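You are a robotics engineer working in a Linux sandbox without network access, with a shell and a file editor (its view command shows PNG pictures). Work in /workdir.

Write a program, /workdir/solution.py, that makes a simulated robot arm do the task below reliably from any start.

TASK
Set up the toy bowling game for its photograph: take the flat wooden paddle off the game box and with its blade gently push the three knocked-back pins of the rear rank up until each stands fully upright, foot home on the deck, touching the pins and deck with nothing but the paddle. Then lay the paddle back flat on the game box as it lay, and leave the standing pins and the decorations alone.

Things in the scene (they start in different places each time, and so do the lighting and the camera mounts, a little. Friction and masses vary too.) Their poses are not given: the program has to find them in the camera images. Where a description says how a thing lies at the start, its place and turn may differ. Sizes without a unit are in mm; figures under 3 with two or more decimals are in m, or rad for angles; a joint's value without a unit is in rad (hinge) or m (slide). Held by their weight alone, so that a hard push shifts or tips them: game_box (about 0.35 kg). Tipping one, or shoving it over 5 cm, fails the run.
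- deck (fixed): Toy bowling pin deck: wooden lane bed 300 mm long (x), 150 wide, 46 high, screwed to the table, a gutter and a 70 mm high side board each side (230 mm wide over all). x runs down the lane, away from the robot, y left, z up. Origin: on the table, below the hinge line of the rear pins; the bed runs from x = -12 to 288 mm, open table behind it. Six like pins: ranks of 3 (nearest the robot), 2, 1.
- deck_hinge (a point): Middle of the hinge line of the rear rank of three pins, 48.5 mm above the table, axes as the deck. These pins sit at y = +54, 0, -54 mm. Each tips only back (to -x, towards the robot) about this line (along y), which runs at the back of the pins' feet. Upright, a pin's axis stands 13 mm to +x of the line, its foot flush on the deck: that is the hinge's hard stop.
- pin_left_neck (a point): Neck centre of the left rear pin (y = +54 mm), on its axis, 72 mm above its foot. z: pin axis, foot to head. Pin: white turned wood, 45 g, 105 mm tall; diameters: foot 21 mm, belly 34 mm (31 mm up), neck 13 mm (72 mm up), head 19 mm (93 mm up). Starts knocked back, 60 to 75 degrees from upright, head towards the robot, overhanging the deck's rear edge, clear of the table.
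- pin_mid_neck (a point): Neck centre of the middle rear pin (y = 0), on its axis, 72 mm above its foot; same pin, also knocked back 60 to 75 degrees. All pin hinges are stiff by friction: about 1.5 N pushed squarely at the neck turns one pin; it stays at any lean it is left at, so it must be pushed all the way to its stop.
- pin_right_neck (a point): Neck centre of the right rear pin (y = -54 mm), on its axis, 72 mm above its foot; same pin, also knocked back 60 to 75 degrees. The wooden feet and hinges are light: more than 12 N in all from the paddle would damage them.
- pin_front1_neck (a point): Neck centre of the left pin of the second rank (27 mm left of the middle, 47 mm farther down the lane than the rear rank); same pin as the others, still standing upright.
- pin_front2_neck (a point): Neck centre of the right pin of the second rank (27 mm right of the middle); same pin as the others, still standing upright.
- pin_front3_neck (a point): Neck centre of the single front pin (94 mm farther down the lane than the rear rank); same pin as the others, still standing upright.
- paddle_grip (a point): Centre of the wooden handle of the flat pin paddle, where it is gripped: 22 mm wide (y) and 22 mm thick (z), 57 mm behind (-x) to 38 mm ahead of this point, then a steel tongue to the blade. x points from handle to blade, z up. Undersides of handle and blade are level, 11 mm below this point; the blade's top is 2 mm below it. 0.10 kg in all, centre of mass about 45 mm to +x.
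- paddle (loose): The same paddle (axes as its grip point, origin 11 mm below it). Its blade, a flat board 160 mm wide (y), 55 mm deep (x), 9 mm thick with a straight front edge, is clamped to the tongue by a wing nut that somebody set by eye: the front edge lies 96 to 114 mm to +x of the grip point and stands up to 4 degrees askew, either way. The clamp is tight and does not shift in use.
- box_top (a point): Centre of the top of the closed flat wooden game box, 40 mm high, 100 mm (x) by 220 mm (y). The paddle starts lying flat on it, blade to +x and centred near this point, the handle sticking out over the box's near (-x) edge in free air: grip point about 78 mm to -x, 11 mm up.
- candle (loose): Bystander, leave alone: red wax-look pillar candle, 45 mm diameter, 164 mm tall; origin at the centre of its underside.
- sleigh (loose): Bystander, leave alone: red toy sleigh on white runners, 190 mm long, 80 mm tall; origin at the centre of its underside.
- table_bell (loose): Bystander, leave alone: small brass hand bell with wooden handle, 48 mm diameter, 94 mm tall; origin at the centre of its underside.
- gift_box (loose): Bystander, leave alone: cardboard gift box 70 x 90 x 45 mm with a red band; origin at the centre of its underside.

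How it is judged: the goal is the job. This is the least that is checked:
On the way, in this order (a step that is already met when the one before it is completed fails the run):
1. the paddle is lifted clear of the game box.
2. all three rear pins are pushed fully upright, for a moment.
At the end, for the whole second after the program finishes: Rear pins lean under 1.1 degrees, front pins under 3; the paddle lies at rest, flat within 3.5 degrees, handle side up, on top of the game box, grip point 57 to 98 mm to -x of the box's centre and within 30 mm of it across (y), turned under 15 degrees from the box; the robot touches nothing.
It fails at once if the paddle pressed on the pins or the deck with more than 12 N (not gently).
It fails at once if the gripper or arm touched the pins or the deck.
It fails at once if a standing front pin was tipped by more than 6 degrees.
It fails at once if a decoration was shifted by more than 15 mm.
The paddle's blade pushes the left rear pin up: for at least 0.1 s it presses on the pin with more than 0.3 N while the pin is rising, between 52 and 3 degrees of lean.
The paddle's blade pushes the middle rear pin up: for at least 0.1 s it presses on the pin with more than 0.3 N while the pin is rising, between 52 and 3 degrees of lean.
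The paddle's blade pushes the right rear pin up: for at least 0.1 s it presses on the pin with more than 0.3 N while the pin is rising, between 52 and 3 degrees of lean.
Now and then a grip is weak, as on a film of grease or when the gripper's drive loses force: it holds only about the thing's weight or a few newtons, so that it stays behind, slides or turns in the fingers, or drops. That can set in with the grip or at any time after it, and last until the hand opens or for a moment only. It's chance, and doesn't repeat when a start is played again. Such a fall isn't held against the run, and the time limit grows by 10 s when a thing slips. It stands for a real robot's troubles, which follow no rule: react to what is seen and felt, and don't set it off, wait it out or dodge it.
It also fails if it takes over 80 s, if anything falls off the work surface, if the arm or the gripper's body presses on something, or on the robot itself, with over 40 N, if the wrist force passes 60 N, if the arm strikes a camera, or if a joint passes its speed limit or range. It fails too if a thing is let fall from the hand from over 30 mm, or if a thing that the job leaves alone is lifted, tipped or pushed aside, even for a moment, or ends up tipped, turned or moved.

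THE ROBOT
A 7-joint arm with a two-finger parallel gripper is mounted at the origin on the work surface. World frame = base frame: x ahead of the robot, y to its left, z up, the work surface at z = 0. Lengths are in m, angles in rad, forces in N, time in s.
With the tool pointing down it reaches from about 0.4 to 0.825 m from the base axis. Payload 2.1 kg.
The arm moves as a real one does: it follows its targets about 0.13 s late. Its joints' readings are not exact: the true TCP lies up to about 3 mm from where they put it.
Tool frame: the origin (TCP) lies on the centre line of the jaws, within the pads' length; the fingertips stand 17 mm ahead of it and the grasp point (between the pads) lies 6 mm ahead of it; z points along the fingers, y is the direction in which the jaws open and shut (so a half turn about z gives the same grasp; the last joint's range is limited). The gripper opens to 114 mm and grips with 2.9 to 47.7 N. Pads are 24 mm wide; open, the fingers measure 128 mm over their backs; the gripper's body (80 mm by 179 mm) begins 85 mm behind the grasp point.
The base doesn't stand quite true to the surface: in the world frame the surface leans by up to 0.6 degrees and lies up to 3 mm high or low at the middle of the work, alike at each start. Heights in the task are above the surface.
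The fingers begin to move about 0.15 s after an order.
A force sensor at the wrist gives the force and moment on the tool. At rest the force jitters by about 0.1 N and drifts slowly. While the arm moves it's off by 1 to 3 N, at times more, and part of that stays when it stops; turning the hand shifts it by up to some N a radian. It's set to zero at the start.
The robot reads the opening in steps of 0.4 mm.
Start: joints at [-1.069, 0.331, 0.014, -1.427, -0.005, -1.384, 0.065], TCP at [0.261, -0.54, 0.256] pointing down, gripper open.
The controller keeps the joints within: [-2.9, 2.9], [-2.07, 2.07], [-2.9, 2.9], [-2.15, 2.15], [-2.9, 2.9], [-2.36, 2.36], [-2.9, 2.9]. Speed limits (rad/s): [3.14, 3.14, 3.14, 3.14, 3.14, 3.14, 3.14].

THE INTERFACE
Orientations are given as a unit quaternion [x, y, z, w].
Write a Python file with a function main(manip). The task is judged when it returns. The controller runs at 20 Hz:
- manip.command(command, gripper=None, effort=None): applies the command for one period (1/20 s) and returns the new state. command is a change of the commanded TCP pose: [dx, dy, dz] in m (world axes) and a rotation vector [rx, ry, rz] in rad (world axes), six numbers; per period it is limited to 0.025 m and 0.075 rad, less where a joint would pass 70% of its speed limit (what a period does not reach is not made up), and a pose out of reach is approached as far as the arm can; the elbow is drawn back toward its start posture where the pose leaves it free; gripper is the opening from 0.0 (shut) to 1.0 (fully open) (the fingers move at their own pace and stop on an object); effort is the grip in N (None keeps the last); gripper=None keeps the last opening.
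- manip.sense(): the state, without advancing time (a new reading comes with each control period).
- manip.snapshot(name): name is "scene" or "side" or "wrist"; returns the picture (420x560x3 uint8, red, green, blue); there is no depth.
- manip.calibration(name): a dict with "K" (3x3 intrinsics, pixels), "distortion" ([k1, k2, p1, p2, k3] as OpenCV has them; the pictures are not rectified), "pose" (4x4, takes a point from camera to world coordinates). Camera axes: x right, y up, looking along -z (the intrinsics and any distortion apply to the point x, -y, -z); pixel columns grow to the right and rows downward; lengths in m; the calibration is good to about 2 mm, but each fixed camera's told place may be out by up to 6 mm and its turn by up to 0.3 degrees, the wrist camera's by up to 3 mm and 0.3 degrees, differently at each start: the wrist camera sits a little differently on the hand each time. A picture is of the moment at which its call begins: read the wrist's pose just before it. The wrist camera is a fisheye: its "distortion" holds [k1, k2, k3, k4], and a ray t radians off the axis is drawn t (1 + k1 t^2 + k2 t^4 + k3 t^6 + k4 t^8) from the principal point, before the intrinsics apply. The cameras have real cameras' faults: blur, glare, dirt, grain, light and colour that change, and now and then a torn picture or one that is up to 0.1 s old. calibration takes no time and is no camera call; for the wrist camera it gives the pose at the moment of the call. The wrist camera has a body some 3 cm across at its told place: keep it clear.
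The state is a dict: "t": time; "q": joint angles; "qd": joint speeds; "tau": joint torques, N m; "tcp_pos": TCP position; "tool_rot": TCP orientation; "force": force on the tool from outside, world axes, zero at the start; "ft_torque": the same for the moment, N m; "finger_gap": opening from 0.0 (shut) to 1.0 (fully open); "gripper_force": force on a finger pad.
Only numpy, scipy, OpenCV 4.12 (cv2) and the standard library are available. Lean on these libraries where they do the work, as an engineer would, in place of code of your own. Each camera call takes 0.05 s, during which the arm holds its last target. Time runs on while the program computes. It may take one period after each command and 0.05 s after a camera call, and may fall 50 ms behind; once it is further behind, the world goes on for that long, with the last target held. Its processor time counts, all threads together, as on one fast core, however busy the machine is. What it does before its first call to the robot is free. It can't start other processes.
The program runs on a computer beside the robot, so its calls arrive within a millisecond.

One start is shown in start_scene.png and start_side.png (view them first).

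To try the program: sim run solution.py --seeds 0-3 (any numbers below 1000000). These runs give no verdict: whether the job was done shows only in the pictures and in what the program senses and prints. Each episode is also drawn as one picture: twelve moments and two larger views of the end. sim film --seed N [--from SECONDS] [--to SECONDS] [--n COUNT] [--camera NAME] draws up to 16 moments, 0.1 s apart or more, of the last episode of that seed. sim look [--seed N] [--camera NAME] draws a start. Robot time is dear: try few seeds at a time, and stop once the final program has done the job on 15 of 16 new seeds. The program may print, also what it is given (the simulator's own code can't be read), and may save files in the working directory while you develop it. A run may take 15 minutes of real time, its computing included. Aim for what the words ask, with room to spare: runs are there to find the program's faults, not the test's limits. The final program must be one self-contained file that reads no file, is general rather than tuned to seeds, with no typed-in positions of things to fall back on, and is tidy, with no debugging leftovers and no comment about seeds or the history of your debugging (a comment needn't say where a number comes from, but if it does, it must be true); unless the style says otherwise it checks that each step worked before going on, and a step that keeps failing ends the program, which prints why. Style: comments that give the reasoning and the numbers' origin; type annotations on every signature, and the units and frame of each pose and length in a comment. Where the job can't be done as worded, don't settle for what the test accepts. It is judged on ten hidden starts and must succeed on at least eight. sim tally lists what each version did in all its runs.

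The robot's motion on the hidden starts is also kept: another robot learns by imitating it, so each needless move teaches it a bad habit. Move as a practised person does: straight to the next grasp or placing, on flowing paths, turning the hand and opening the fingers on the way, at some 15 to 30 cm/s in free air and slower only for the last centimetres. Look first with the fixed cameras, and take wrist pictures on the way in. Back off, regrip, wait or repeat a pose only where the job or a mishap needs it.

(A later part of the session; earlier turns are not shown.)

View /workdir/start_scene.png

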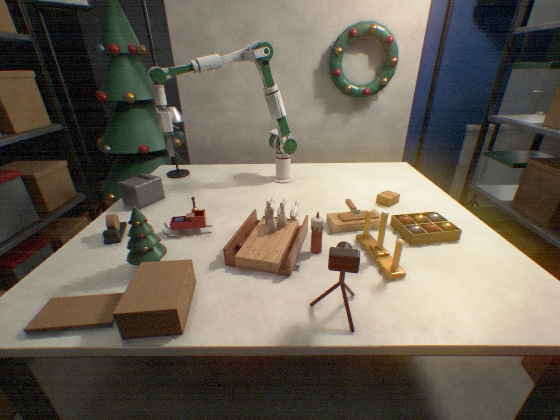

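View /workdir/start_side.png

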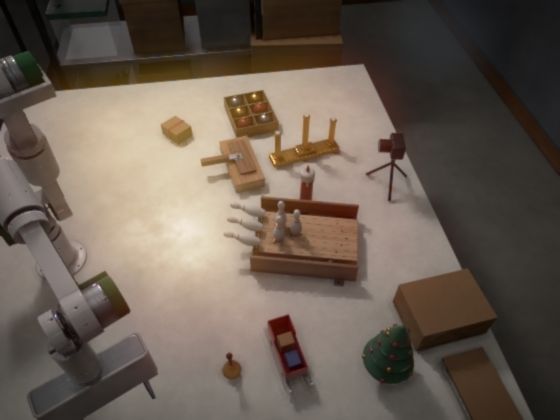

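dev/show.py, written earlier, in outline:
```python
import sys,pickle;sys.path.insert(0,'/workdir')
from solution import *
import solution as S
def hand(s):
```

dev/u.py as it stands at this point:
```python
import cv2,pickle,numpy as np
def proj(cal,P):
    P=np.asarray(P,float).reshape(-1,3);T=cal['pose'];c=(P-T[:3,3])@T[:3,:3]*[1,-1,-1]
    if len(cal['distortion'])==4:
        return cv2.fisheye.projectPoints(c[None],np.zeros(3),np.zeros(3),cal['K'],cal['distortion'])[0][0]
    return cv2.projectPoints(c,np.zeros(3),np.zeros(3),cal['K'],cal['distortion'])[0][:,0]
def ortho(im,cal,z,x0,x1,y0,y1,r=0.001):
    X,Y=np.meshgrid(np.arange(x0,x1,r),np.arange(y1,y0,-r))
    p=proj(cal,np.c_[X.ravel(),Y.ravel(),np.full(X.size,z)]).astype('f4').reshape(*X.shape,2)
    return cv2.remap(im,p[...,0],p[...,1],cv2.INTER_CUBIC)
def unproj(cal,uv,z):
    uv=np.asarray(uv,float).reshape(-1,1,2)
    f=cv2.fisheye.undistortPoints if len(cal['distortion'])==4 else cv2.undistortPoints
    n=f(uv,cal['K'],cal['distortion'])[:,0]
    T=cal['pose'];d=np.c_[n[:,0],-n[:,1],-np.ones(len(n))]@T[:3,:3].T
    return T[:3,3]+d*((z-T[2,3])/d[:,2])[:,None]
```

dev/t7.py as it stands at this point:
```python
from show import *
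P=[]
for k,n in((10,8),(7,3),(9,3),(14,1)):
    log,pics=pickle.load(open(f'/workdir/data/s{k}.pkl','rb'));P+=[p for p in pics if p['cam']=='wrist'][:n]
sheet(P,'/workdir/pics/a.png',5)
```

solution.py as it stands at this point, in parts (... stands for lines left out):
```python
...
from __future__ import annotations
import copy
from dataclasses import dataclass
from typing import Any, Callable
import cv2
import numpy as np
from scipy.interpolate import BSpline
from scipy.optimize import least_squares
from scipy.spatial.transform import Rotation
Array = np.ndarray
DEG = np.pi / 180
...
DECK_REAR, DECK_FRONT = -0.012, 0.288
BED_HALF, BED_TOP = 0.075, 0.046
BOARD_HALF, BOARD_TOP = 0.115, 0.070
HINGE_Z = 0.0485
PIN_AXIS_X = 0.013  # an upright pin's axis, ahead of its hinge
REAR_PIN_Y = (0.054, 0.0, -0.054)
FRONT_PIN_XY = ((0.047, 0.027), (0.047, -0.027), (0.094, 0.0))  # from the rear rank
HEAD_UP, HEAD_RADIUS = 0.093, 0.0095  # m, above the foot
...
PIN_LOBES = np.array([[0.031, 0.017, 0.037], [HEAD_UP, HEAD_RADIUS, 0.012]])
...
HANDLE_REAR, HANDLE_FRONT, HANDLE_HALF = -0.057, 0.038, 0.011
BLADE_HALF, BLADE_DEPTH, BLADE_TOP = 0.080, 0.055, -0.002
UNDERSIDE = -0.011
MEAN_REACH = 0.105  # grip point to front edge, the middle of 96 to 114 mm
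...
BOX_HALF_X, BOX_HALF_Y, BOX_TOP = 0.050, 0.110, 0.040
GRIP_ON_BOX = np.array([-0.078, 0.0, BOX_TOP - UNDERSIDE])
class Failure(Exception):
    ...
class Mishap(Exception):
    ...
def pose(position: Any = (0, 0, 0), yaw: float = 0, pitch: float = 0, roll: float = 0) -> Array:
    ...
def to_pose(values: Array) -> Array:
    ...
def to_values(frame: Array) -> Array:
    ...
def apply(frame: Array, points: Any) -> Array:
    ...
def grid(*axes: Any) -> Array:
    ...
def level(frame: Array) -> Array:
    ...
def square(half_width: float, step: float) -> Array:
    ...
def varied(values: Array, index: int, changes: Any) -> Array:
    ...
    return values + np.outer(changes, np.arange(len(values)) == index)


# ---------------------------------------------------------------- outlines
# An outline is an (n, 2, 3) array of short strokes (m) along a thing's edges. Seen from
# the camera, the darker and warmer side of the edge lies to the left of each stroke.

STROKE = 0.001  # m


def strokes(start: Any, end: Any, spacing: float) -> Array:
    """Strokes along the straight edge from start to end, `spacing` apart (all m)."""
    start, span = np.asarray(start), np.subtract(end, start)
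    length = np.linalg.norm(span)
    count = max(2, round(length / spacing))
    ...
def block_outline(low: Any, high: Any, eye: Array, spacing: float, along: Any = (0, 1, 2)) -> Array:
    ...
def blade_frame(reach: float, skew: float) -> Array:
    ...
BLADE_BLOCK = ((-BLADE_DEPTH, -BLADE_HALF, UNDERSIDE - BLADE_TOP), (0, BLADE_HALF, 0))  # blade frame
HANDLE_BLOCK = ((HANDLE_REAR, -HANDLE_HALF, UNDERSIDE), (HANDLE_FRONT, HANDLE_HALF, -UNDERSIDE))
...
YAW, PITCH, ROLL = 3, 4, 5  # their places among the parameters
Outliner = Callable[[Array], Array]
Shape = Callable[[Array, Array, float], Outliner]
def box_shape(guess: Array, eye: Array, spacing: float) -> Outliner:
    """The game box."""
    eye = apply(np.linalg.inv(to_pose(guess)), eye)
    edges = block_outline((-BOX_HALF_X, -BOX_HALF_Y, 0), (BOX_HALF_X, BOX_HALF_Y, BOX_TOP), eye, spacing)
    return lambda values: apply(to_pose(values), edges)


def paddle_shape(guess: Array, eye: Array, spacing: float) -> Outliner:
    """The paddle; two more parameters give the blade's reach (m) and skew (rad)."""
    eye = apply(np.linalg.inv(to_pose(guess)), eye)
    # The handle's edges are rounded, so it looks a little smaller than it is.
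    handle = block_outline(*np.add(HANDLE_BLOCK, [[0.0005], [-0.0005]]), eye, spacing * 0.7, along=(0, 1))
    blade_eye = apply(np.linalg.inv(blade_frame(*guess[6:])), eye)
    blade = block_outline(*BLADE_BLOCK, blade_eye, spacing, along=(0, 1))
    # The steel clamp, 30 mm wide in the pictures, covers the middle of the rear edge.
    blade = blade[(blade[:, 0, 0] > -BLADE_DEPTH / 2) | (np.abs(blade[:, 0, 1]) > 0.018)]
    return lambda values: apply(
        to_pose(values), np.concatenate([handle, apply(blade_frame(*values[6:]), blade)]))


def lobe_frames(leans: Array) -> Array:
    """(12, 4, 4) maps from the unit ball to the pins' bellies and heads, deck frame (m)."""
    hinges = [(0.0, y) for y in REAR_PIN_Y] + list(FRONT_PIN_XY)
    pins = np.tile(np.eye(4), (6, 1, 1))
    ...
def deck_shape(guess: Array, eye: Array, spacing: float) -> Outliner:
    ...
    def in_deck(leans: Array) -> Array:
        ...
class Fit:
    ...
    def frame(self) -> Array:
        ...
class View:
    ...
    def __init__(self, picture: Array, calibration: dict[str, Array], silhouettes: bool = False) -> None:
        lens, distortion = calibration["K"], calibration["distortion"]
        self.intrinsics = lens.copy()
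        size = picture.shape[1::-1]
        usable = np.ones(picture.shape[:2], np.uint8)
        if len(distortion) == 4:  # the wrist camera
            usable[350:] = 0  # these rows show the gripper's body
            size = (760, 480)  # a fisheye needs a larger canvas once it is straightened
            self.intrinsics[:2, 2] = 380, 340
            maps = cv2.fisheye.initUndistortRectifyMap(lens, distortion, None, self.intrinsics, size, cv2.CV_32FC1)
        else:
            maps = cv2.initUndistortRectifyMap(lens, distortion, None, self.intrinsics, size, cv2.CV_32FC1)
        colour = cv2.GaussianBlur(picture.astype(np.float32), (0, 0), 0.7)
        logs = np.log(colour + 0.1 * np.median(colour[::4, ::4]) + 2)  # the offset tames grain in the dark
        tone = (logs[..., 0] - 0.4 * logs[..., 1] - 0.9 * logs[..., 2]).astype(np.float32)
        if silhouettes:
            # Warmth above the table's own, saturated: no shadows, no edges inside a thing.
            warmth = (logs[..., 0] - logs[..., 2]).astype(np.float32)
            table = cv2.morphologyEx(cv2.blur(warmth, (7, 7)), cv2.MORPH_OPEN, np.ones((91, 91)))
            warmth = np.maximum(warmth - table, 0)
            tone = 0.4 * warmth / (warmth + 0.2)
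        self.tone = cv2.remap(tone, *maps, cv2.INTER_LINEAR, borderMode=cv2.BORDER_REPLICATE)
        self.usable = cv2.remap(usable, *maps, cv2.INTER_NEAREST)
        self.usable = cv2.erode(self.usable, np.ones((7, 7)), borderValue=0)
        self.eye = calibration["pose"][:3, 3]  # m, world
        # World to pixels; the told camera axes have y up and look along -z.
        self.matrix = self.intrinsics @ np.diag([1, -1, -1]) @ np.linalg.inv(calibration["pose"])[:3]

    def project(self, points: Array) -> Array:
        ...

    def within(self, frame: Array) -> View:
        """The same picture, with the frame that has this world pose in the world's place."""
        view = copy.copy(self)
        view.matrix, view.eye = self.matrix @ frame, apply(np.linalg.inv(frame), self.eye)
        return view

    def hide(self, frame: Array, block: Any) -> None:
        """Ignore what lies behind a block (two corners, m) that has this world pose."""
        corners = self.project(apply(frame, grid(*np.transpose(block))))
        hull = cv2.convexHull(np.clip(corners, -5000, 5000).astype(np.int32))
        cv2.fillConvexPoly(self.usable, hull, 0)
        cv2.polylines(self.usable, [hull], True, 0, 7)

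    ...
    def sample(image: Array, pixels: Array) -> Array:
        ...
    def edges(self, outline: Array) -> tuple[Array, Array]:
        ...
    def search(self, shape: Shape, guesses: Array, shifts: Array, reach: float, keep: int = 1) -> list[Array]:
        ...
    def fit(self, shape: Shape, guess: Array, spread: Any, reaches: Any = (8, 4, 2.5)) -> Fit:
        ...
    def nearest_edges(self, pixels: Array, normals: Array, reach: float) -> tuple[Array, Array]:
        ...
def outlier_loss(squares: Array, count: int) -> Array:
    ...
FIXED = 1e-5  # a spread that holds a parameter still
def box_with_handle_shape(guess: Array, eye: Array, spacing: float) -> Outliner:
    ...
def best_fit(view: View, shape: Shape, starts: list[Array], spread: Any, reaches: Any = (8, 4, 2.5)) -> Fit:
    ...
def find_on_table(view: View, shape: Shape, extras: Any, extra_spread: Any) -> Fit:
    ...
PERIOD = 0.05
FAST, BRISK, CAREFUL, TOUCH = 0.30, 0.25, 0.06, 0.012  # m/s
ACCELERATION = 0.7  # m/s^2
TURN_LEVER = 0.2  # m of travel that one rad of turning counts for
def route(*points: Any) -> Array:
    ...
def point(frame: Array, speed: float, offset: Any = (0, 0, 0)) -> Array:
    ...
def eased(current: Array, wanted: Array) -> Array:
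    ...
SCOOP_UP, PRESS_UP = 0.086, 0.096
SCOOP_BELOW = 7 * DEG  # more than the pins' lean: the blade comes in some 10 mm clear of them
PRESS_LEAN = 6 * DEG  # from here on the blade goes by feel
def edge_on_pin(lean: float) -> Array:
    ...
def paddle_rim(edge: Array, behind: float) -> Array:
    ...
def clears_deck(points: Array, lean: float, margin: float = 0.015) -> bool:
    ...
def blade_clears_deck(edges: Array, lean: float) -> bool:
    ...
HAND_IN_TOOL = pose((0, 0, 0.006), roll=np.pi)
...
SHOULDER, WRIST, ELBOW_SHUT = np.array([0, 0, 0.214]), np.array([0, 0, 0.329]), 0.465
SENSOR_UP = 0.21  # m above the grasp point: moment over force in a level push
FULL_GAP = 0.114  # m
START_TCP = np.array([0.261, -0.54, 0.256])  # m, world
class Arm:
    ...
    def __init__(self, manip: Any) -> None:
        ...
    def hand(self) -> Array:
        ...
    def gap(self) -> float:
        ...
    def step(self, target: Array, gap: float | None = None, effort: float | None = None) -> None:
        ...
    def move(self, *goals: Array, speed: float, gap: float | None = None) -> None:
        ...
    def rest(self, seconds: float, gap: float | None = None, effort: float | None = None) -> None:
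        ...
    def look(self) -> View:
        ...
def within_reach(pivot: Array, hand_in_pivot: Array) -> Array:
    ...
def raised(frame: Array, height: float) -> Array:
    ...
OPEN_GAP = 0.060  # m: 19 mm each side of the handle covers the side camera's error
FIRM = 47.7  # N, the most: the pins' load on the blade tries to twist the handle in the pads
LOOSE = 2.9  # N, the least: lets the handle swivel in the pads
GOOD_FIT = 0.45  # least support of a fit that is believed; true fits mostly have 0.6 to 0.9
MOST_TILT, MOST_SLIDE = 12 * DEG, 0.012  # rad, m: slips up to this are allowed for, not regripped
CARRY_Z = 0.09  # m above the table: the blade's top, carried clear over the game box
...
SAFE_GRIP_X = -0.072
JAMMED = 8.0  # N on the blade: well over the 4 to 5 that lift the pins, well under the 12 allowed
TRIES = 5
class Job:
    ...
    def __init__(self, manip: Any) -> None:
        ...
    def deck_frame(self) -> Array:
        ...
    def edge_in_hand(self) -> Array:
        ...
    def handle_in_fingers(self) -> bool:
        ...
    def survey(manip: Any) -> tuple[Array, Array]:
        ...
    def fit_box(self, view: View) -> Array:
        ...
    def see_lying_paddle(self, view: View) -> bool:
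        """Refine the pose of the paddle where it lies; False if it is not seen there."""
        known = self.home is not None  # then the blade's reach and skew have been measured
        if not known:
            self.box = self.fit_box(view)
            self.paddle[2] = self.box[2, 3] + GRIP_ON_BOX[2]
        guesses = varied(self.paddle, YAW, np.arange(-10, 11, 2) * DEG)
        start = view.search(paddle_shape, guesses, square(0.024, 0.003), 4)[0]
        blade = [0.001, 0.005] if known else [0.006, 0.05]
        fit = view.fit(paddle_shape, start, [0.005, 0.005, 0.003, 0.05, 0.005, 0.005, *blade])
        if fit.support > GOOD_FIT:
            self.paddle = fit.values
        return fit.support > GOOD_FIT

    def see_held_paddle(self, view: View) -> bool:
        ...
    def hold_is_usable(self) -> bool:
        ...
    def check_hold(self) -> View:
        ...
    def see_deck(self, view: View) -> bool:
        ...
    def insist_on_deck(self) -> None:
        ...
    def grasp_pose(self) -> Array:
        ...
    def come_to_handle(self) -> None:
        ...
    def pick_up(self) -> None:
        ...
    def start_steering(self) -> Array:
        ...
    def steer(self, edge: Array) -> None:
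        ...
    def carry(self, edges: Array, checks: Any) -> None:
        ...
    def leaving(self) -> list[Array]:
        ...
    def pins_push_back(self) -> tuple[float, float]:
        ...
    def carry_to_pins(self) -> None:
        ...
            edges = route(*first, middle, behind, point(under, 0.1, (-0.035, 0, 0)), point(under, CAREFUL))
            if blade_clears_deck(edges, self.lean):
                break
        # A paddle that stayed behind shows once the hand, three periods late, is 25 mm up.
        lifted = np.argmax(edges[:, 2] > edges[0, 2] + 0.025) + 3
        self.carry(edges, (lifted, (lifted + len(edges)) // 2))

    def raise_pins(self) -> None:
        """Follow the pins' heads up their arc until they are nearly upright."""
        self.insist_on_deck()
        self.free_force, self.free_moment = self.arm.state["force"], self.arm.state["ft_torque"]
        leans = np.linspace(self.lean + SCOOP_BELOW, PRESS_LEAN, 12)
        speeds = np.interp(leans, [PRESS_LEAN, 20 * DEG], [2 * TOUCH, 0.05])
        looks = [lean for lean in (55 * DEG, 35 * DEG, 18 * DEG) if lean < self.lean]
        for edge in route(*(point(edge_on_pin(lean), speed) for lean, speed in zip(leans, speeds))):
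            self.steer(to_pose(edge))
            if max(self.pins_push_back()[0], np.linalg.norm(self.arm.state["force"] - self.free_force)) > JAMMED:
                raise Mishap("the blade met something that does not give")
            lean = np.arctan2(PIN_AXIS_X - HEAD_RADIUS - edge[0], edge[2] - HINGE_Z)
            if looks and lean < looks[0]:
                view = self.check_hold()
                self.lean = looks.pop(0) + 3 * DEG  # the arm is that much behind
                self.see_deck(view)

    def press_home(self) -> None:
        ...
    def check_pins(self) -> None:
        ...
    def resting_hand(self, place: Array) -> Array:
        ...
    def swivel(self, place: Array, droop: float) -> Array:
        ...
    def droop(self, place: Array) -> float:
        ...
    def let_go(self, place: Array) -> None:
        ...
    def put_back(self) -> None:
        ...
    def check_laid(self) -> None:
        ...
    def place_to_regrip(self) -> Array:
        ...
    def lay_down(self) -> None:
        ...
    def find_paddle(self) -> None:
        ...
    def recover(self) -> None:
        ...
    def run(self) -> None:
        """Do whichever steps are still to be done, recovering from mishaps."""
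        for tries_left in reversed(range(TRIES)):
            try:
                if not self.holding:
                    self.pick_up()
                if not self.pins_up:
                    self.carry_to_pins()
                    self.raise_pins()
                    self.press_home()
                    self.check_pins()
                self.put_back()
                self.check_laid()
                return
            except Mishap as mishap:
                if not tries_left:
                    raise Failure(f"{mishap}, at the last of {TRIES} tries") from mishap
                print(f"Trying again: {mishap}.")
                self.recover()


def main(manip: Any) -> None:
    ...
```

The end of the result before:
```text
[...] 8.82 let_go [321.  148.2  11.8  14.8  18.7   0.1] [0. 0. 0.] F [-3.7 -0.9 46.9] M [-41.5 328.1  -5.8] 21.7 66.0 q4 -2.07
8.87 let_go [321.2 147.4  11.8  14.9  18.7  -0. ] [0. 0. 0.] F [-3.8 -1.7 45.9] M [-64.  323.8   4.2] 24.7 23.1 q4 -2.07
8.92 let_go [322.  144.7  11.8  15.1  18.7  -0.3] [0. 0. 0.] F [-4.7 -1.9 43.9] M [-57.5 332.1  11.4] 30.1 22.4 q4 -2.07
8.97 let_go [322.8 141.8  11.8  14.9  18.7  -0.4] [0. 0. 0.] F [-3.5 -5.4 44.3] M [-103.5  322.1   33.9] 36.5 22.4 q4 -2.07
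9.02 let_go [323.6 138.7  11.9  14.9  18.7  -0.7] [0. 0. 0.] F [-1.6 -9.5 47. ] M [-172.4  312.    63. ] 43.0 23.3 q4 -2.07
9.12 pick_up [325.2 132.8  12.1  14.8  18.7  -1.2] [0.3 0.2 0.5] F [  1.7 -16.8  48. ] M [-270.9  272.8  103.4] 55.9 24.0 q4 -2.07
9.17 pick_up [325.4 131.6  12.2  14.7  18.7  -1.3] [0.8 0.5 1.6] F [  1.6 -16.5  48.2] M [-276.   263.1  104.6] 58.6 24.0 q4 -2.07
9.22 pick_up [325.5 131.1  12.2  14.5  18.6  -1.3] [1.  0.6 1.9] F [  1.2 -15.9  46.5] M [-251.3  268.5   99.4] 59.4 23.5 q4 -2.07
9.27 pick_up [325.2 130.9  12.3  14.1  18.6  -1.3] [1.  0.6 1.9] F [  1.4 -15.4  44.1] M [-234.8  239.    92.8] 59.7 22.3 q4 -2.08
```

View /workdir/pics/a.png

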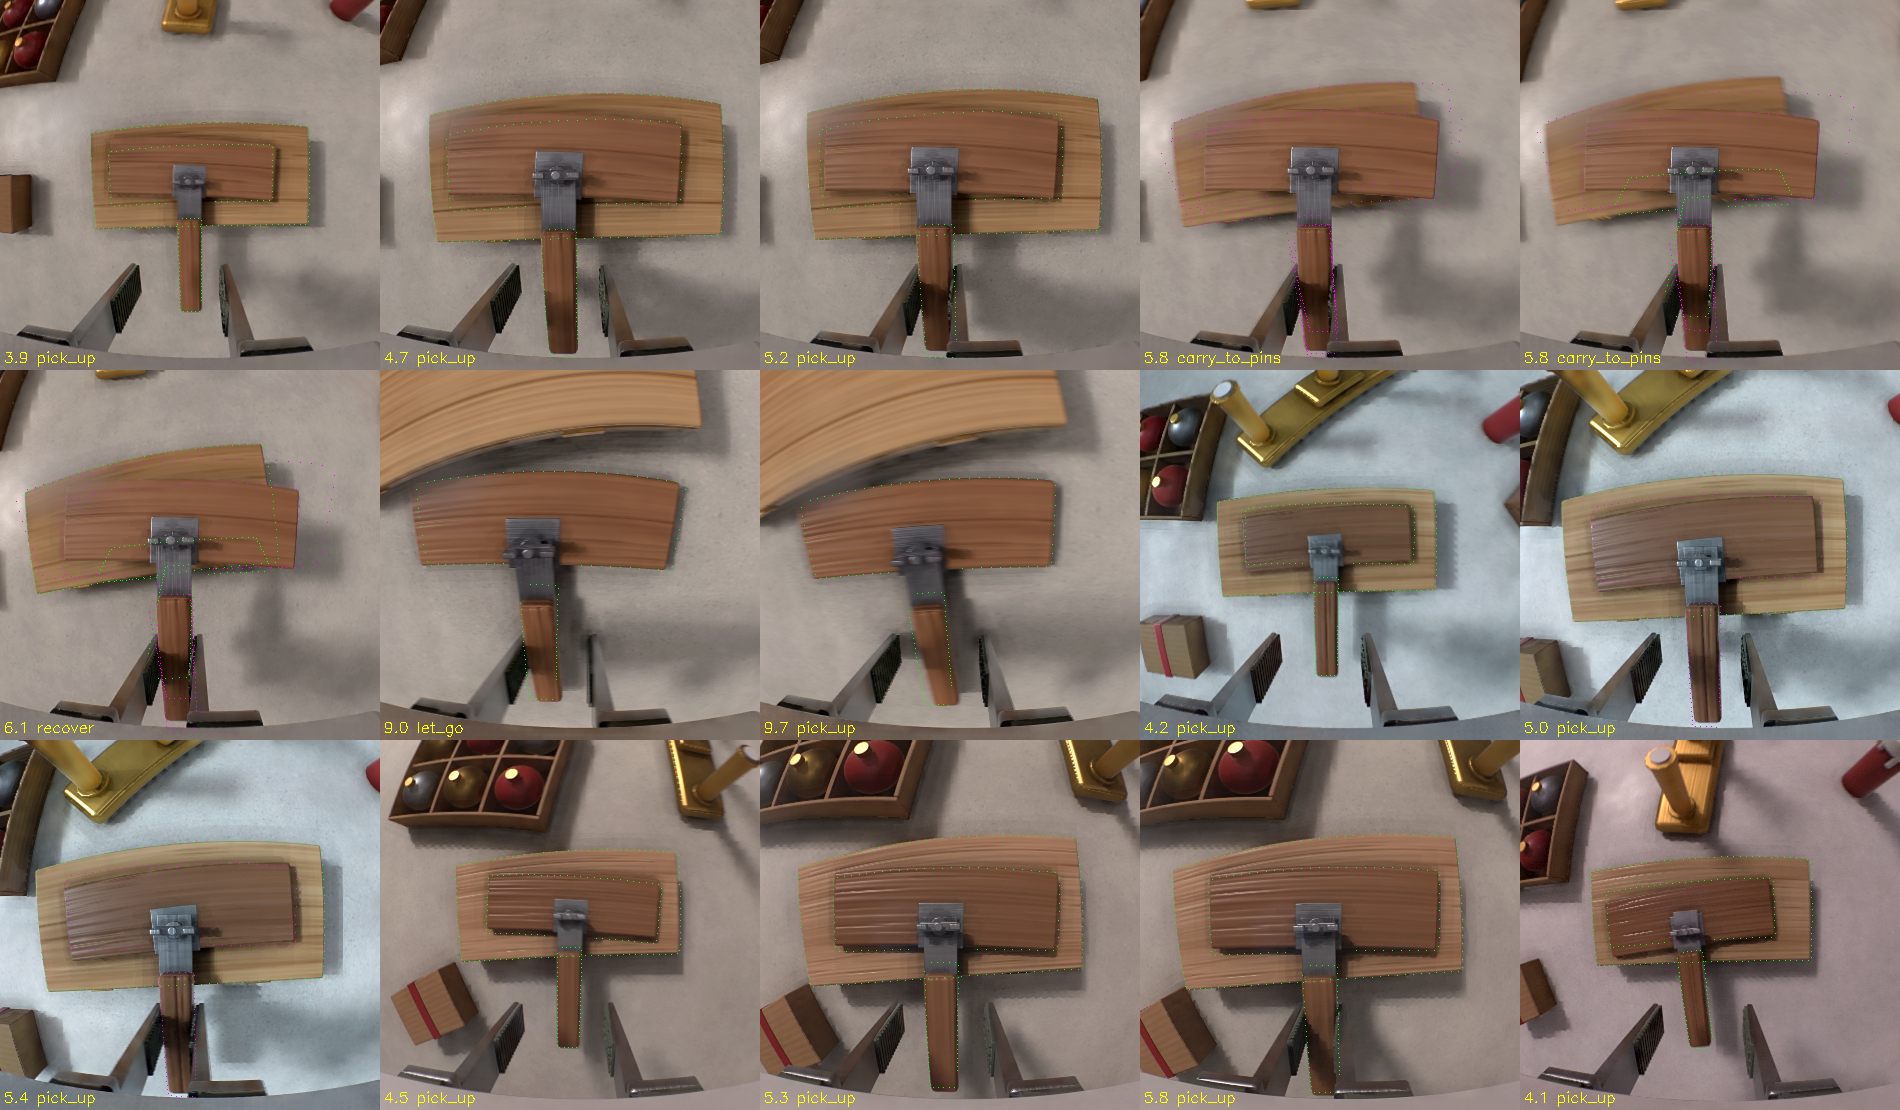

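```bash
cd /workdir; cat > dev/t8.py <<'E'
from show import *
import u
# clamp geometry: rectify in-hand pictures onto the blade's plane
O=[]
for k in (0,2,3,5,8,12,13,15):
    log,pics=pickle.load(open(f'/workdir/data/s{k}.pkl','rb'));p=[p for p in pics if p['tag']=='raise_pins'][0];v=p['fits'][0][2]
    if v[0]<.2:v[:6]=to_values(hand(p['s'])@to_pose(v))
    E=to_pose(v)@blade_frame(*v[6:]);c=dict(p['cal']);c['pose']=np.linalg.inv(E)@c['pose']
    im=u.ortho(p['im'],c,.003,-.09,.01,-.03,.03,.00025)[...,::-1].astype('f4');im=np.ascontiguousarray(np.clip(im*120/np.median(im),0,255).astype('u1'))
    for x in range(0,400,40):cv2.line(im,(x,0),(x,8),(0,255,0))
    for y in range(0,240,40):cv2.line(im,(0,y),(8,y),(0,255,0))
    cv2.putText(im,'%.0f %.1f'%(v[6]*1e3,v[7]/DEG),(20,230),0,.5,(0,255,255));O.append(im[:240,:400])
cv2.imwrite('/workdir/pics/a.png',np.vstack([np.hstack(O[:4]),np.hstack(O[4:])]))
O=[]
for k in (7,10,9,28,29,5):
    log,pics=pickle.load(open(f'/workdir/data/s{k}.pkl','rb'));p=[p for p in pics if p['cam']=='wrist'][2]
    c=cv2.GaussianBlur(p['im'].astype('f4'),(0,0),.7);L=np.log(c+.1*np.median(c)+2)
    O.append(np.vstack([np.clip((t-np.median(t))*400+90,0,255).astype('u1')[80:350,100:420] for t in (L@[1,-.4,-.9],L@[1.5,-2.2,.7],L@[1.4,-1.9,.35])]))
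cv2.imwrite('/workdir/pics/b.png',np.hstack(O))
E
python3 dev/t8.py
```

View /workdir/pics/a.png

View /workdir/pics/b.png

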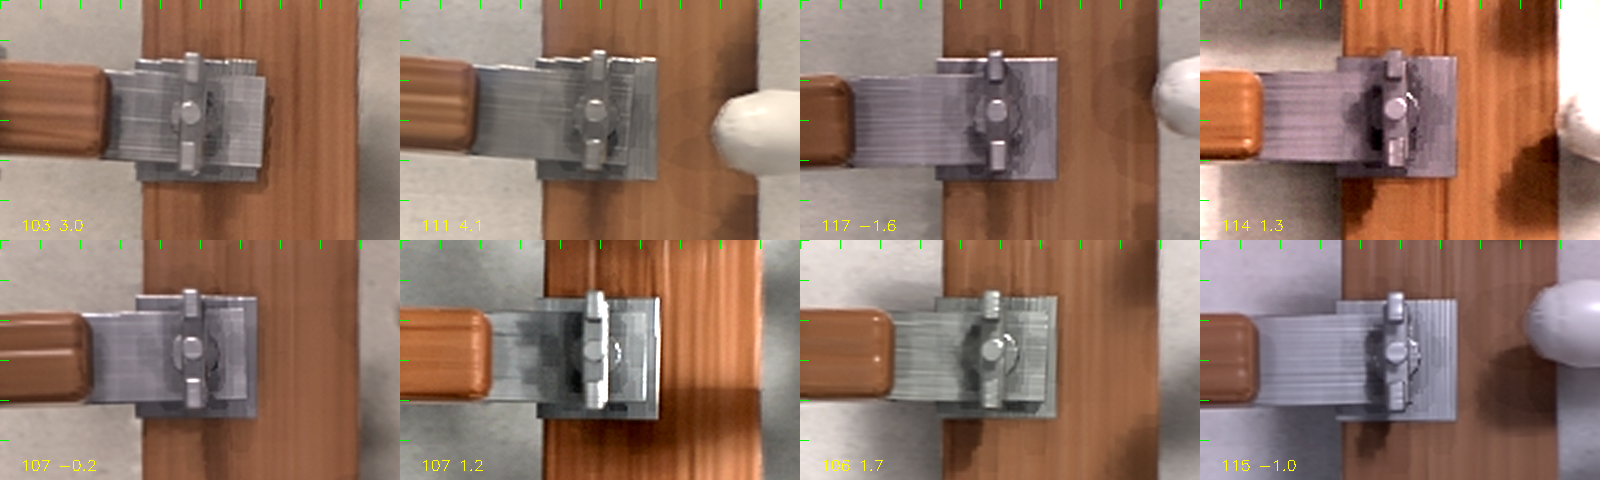

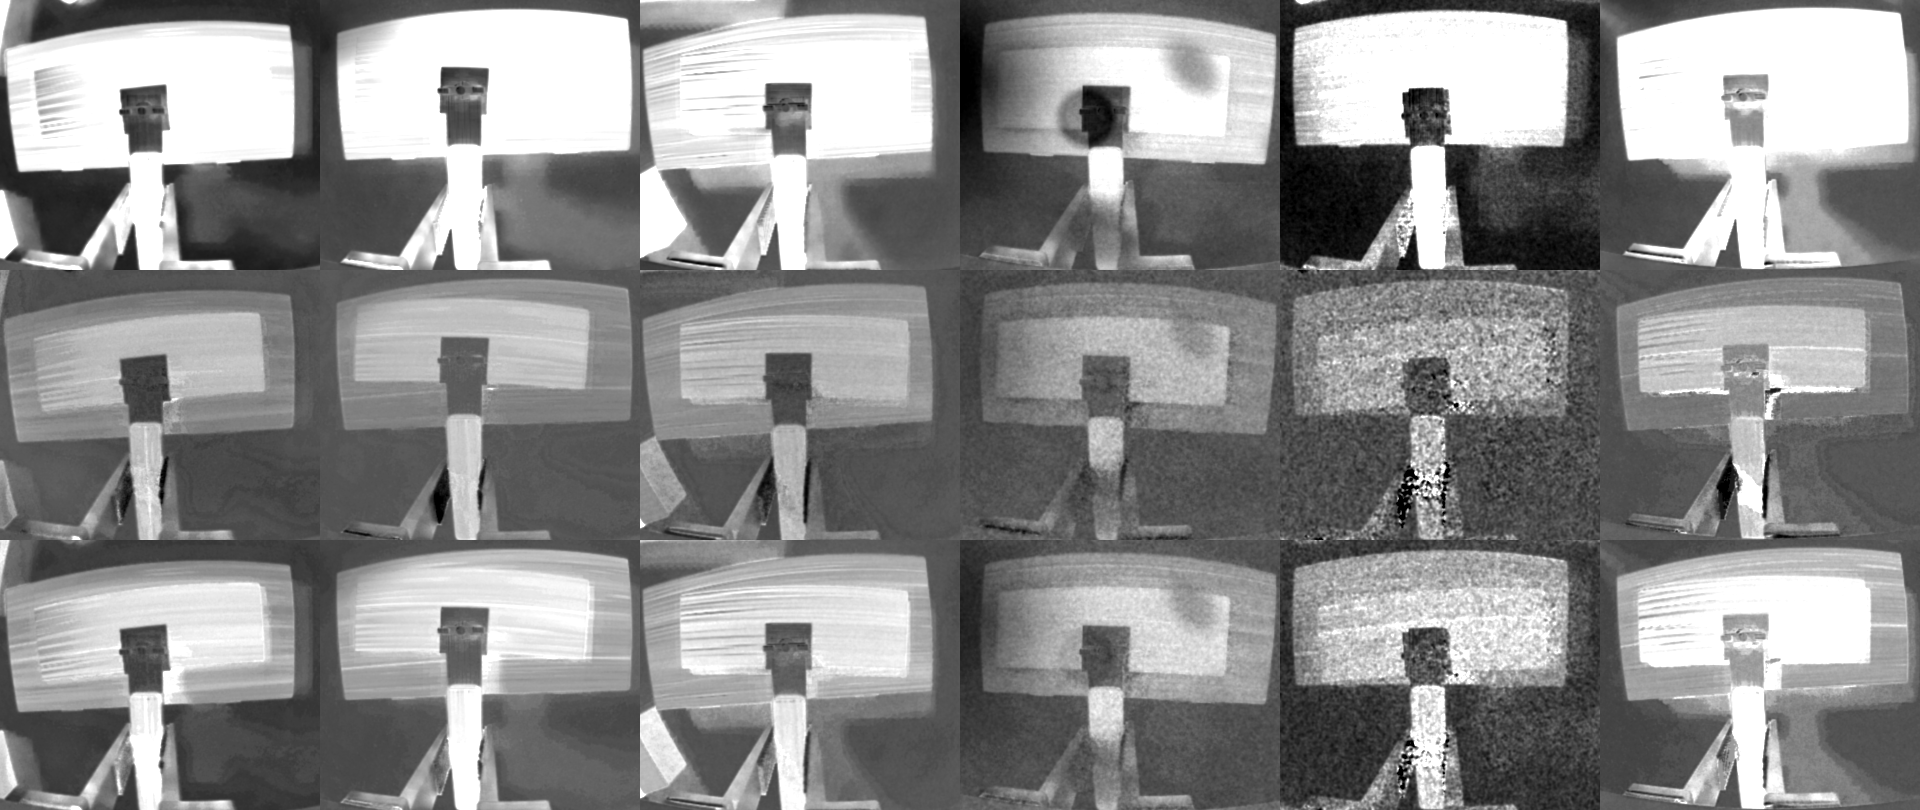

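```bash
cd /workdir; python3 - <<'E'
s=open('/workdir/dev/head.py').read()
def rep(a,b):
    global s
    assert a in s,a
    s=s.replace(a,b)
a=s.index("    eye = apply(np.linalg.inv(to_pose(guess)), eye)\n    # The handle's edges");b=s.index("    return lambda values: apply(\n        to_pose(values), np.concatenate([handle")
s=s[:a]+'''    eye = apply(np.linalg.inv(to_pose(guess)), eye)
    # The handle's edges are rounded, so it looks a little smaller than it is. Its front
    # end shows where the steel tongue comes out of it, at about half its height.
    handle = block_outline(*np.add(HANDLE_BLOCK, [[0.0005], [-0.0005]]), eye, spacing, along=(0, 1))
    front = strokes((HANDLE_FRONT, -0.008, 0.002), (HANDLE_FRONT, 0.008, 0.002), spacing / 2)
    handle = np.concatenate([handle[handle[:, 0, 0] < HANDLE_FRONT - 0.001], front])
    blade_eye = apply(np.linalg.inv(blade_frame(*guess[6:])), eye)
    blade = block_outline(*BLADE_BLOCK, blade_eye, spacing, along=(0, 1))
    # The grey clamp covers the middle of the rear edge and is a good mark itself. As
    # measured in pictures, it is 30 mm square and 3 mm thick, and the tongue on top of it
    # ends 77 mm from the grip point.
    blade = blade[(blade[:, 0, 0] > -BLADE_DEPTH / 2) | (np.abs(blade[:, 0, 1]) > 0.018)]
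    tip = max(-0.026, 0.077 - guess[6])
    sides = (((-0.054, 0.015), (-0.027, 0.015)), ((tip, 0.01), (tip, -0.01)), ((-0.027, -0.015), (-0.054, -0.015)))
    blade = np.concatenate([blade, *(strokes((*start, 0.003), (*end, 0.003), spacing * 0.7) for start, end in sides)])
'''+s[b:]
rep('''        self.usable = cv2.remap(usable''','''        redness = (1.5 * logs[..., 0] - 2.2 * logs[..., 1] + 0.7 * logs[..., 2]).astype(np.float32)
        redness = cv2.GaussianBlur(redness, (0, 0), RB)
        self.redness = cv2.remap(redness, *maps, cv2.INTER_LINEAR, borderMode=cv2.BORDER_REPLICATE)
        self.usable = cv2.remap(usable''')
rep('''    def hide(self''','''    def reddened(self) -> View:
        """The same picture with redness for its tone."""
        view = copy.copy(self)
        view.tone = self.redness
        return view

    def hide(self''')
s=s.replace("STROKE = 0.001","RB = 0.7\nSTROKE = 0.001")
open('/workdir/dev/head.py','w').write(s)
E
cat dev/head.py dev/tail.py > solution.py
cat > dev/t9.py <<'E'
from show import *
import glob,re
np.set_printoptions(precision=2)
res={}
for k in [0,1,2,3,4,5,6,7,8,9,10,11,12,13,14,15,16,28,29,31,44]:
    log,pics=pickle.load(open(f'/workdir/data/s{k}.pkl','rb'));W=[p for p in pics if p['cam']=='wrist' and any(f[0]=='paddle_shape' for f in p['fits'])]
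    if k in(10,28,44):W=[p for p in W if p['s']['t']<6.2]
    T=[p for p in W if p['tag']=='raise_pins'][:1] or W[-1:]
    p=T[0];H=hand(p['s']);v=[f for f in p['fits'] if f[0]=='paddle_shape'][0][2].copy()
    if v[0]>.2:v[:6]=to_values(np.linalg.inv(H)@to_pose(v))
    if k==10:v[:5]=0,0,.002,0,0
    V=View(p['im'],p['cal']).within(H)
    for _ in range(3):v=max((x.fit(paddle_shape,v,[.004,.002,.002,.03,.02,.003,.004,.03]) for x in (V,V.reddened())),key=lambda f:f.support).values
    E0=to_values(to_pose(v)@blade_frame(*v[6:]));line=''
    for p in W:
        if p['s']['finger_gap']*114>24:continue
        H=hand(p['s']);V=View(p['im'],p['cal']).within(H);M=copy.copy(V);M.tone=.25*V.tone+.75*V.redness
        for n,x in(('warm',V),('red',V.reddened()),('mix',M)):
            g=v+[.002,-.001,.001,.01,.02,0,0,0];f=x.fit(paddle_shape,g,[.003,.001,.001,.03,.06,.005,.001,.01])
            e=(to_values(to_pose(f.values)@blade_frame(*f.values[6:]))-E0)[:4]*U[:4]
            res.setdefault(n,[]).append([k,f.support,*e])
    print(k,'reach %.1f x %.1f'%(v[6]*1e3,v[0]*1e3),*['%s min %.2f z %.1f yaw %.2f |'%(n,*(lambda a:(a[:,1].min(),abs(a[:,4]).max(),abs(a[:,5]).max()))(np.array([r for r in res[n] if r[0]==k]))) for n in res])
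for n in res:a=np.array(res[n]);print(n,np.percentile(a[:,1],[0,5,25,50]),np.percentile(abs(a[:,2:]),[50,95],axis=0))
E
python3 dev/t9.py
```

```text
0 reach 100.4 x 2.3 warm min 0.85 z 1.8 yaw 0.07 | red min 0.81 z 2.1 yaw 0.12 | mix min 0.81 z 2.0 yaw 0.10 |
1 reach 105.1 x 2.4 warm min 0.55 z 3.4 yaw 1.19 | red min 0.75 z 1.4 yaw 1.27 | mix min 0.71 z 2.3 yaw 1.27 |
2 reach 108.5 x 2.5 warm min 0.83 z 1.5 yaw 0.07 | red min 0.80 z 1.5 yaw 0.06 | mix min 0.81 z 1.5 yaw 0.06 |
3 reach 114.0 x 2.2 warm min 0.71 z 2.0 yaw 0.16 | red min 0.77 z 1.1 yaw 0.15 | mix min 0.73 z 1.5 yaw 0.19 |
4 reach 103.4 x 2.5 warm min 0.75 z 2.3 yaw 0.30 | red min 0.81 z 1.3 yaw 0.27 | mix min 0.78 z 1.9 yaw 0.29 |
5 reach 111.7 x 2.2 warm min 0.64 z 2.3 yaw 1.65 | red min 0.67 z 1.7 yaw 1.63 | mix min 0.62 z 1.9 yaw 1.65 |
6 reach 109.4 x 1.4 warm min 0.64 z 12.8 yaw 0.60 | red min 0.46 z 15.5 yaw 0.75 | mix min 0.53 z 14.3 yaw 0.56 |
7 reach 107.3 x -1.2 warm min 0.58 z 2.3 yaw 0.20 | red min 0.73 z 1.5 yaw 0.21 | mix min 0.66 z 2.1 yaw 0.21 |
8 reach 104.8 x 2.0 warm min 0.72 z 2.0 yaw 0.08 | red min 0.82 z 1.3 yaw 0.06 | mix min 0.77 z 1.7 yaw 0.06 |
9 reach 103.9 x 4.1 warm min 0.67 z 1.2 yaw 0.05 | red min 0.67 z 1.3 yaw 0.08 | mix min 0.71 z 1.1 yaw 0.06 |
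10 reach 113.5 x 4.8 warm min 0.46 z 7.5 yaw 0.77 | red min 0.74 z 0.8 yaw 0.07 | mix min 0.68 z 2.0 yaw 0.19 |
11 reach 111.4 x 3.4 warm min 0.81 z 2.6 yaw 0.69 | red min 0.78 z 1.7 yaw 0.67 | mix min 0.80 z 2.2 yaw 0.67 |
12 reach 105.2 x 2.3 warm min 0.65 z 5.9 yaw 0.56 | red min 0.70 z 0.7 yaw 0.09 | mix min 0.69 z 1.0 yaw 0.09 |
13 reach 104.4 x 1.9 warm min 0.59 z 7.1 yaw 1.12 | red min 0.75 z 1.2 yaw 0.99 | mix min 0.71 z 2.9 yaw 1.03 |
14 reach 104.3 x -0.0 warm min 0.66 z 2.0 yaw 0.37 | red min 0.67 z 2.2 yaw 0.14 | mix min 0.68 z 2.1 yaw 0.42 |
15 reach 112.9 x 1.9 warm min 0.69 z 1.9 yaw 0.88 | red min 0.66 z 0.7 yaw 0.95 | mix min 0.67 z 1.2 yaw 0.94 |
16 reach 114.5 x 2.4 warm min 0.69 z 3.1 yaw 1.08 | red min 0.71 z 2.3 yaw 1.04 | mix min 0.69 z 2.6 yaw 1.03 |
28 reach 103.4 x 2.9 warm min 0.67 z 0.6 yaw 0.13 | red min 0.66 z 0.6 yaw 0.17 | mix min 0.66 z 0.3 yaw 0.18 |
29 reach 100.8 x 2.7 warm min 0.71 z 2.8 yaw 0.23 | red min 0.60 z 1.8 yaw 0.20 | mix min 0.67 z 2.8 yaw 0.10 |
31 reach 98.7 x 2.4 warm min 0.64 z 4.3 yaw 0.16 | red min 0.79 z 2.1 yaw 0.08 | mix min 0.77 z 2.6 yaw 0.11 |
44 reach 97.2 x 4.7 warm min 0.81 z 0.9 yaw 0.07 | red min 0.84 z 1.0 yaw 0.07 | mix min 0.84 z 0.8 yaw 0.08 |
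warm [0.46 0.64 0.74 0.79] [[0.12 0.14 1.09 0.06]
 [0.94 2.07 3.08 1.08]]
red [0.46 0.69 0.76 0.82] [[0.11 0.09 0.52 0.05]
 [0.4  2.06 1.81 1.13]]
mix [0.53 0.68 0.76 0.8 ] [[0.11 0.1  0.65 0.06]
 [0.48 2.08 2.24 1.1 ]]
```

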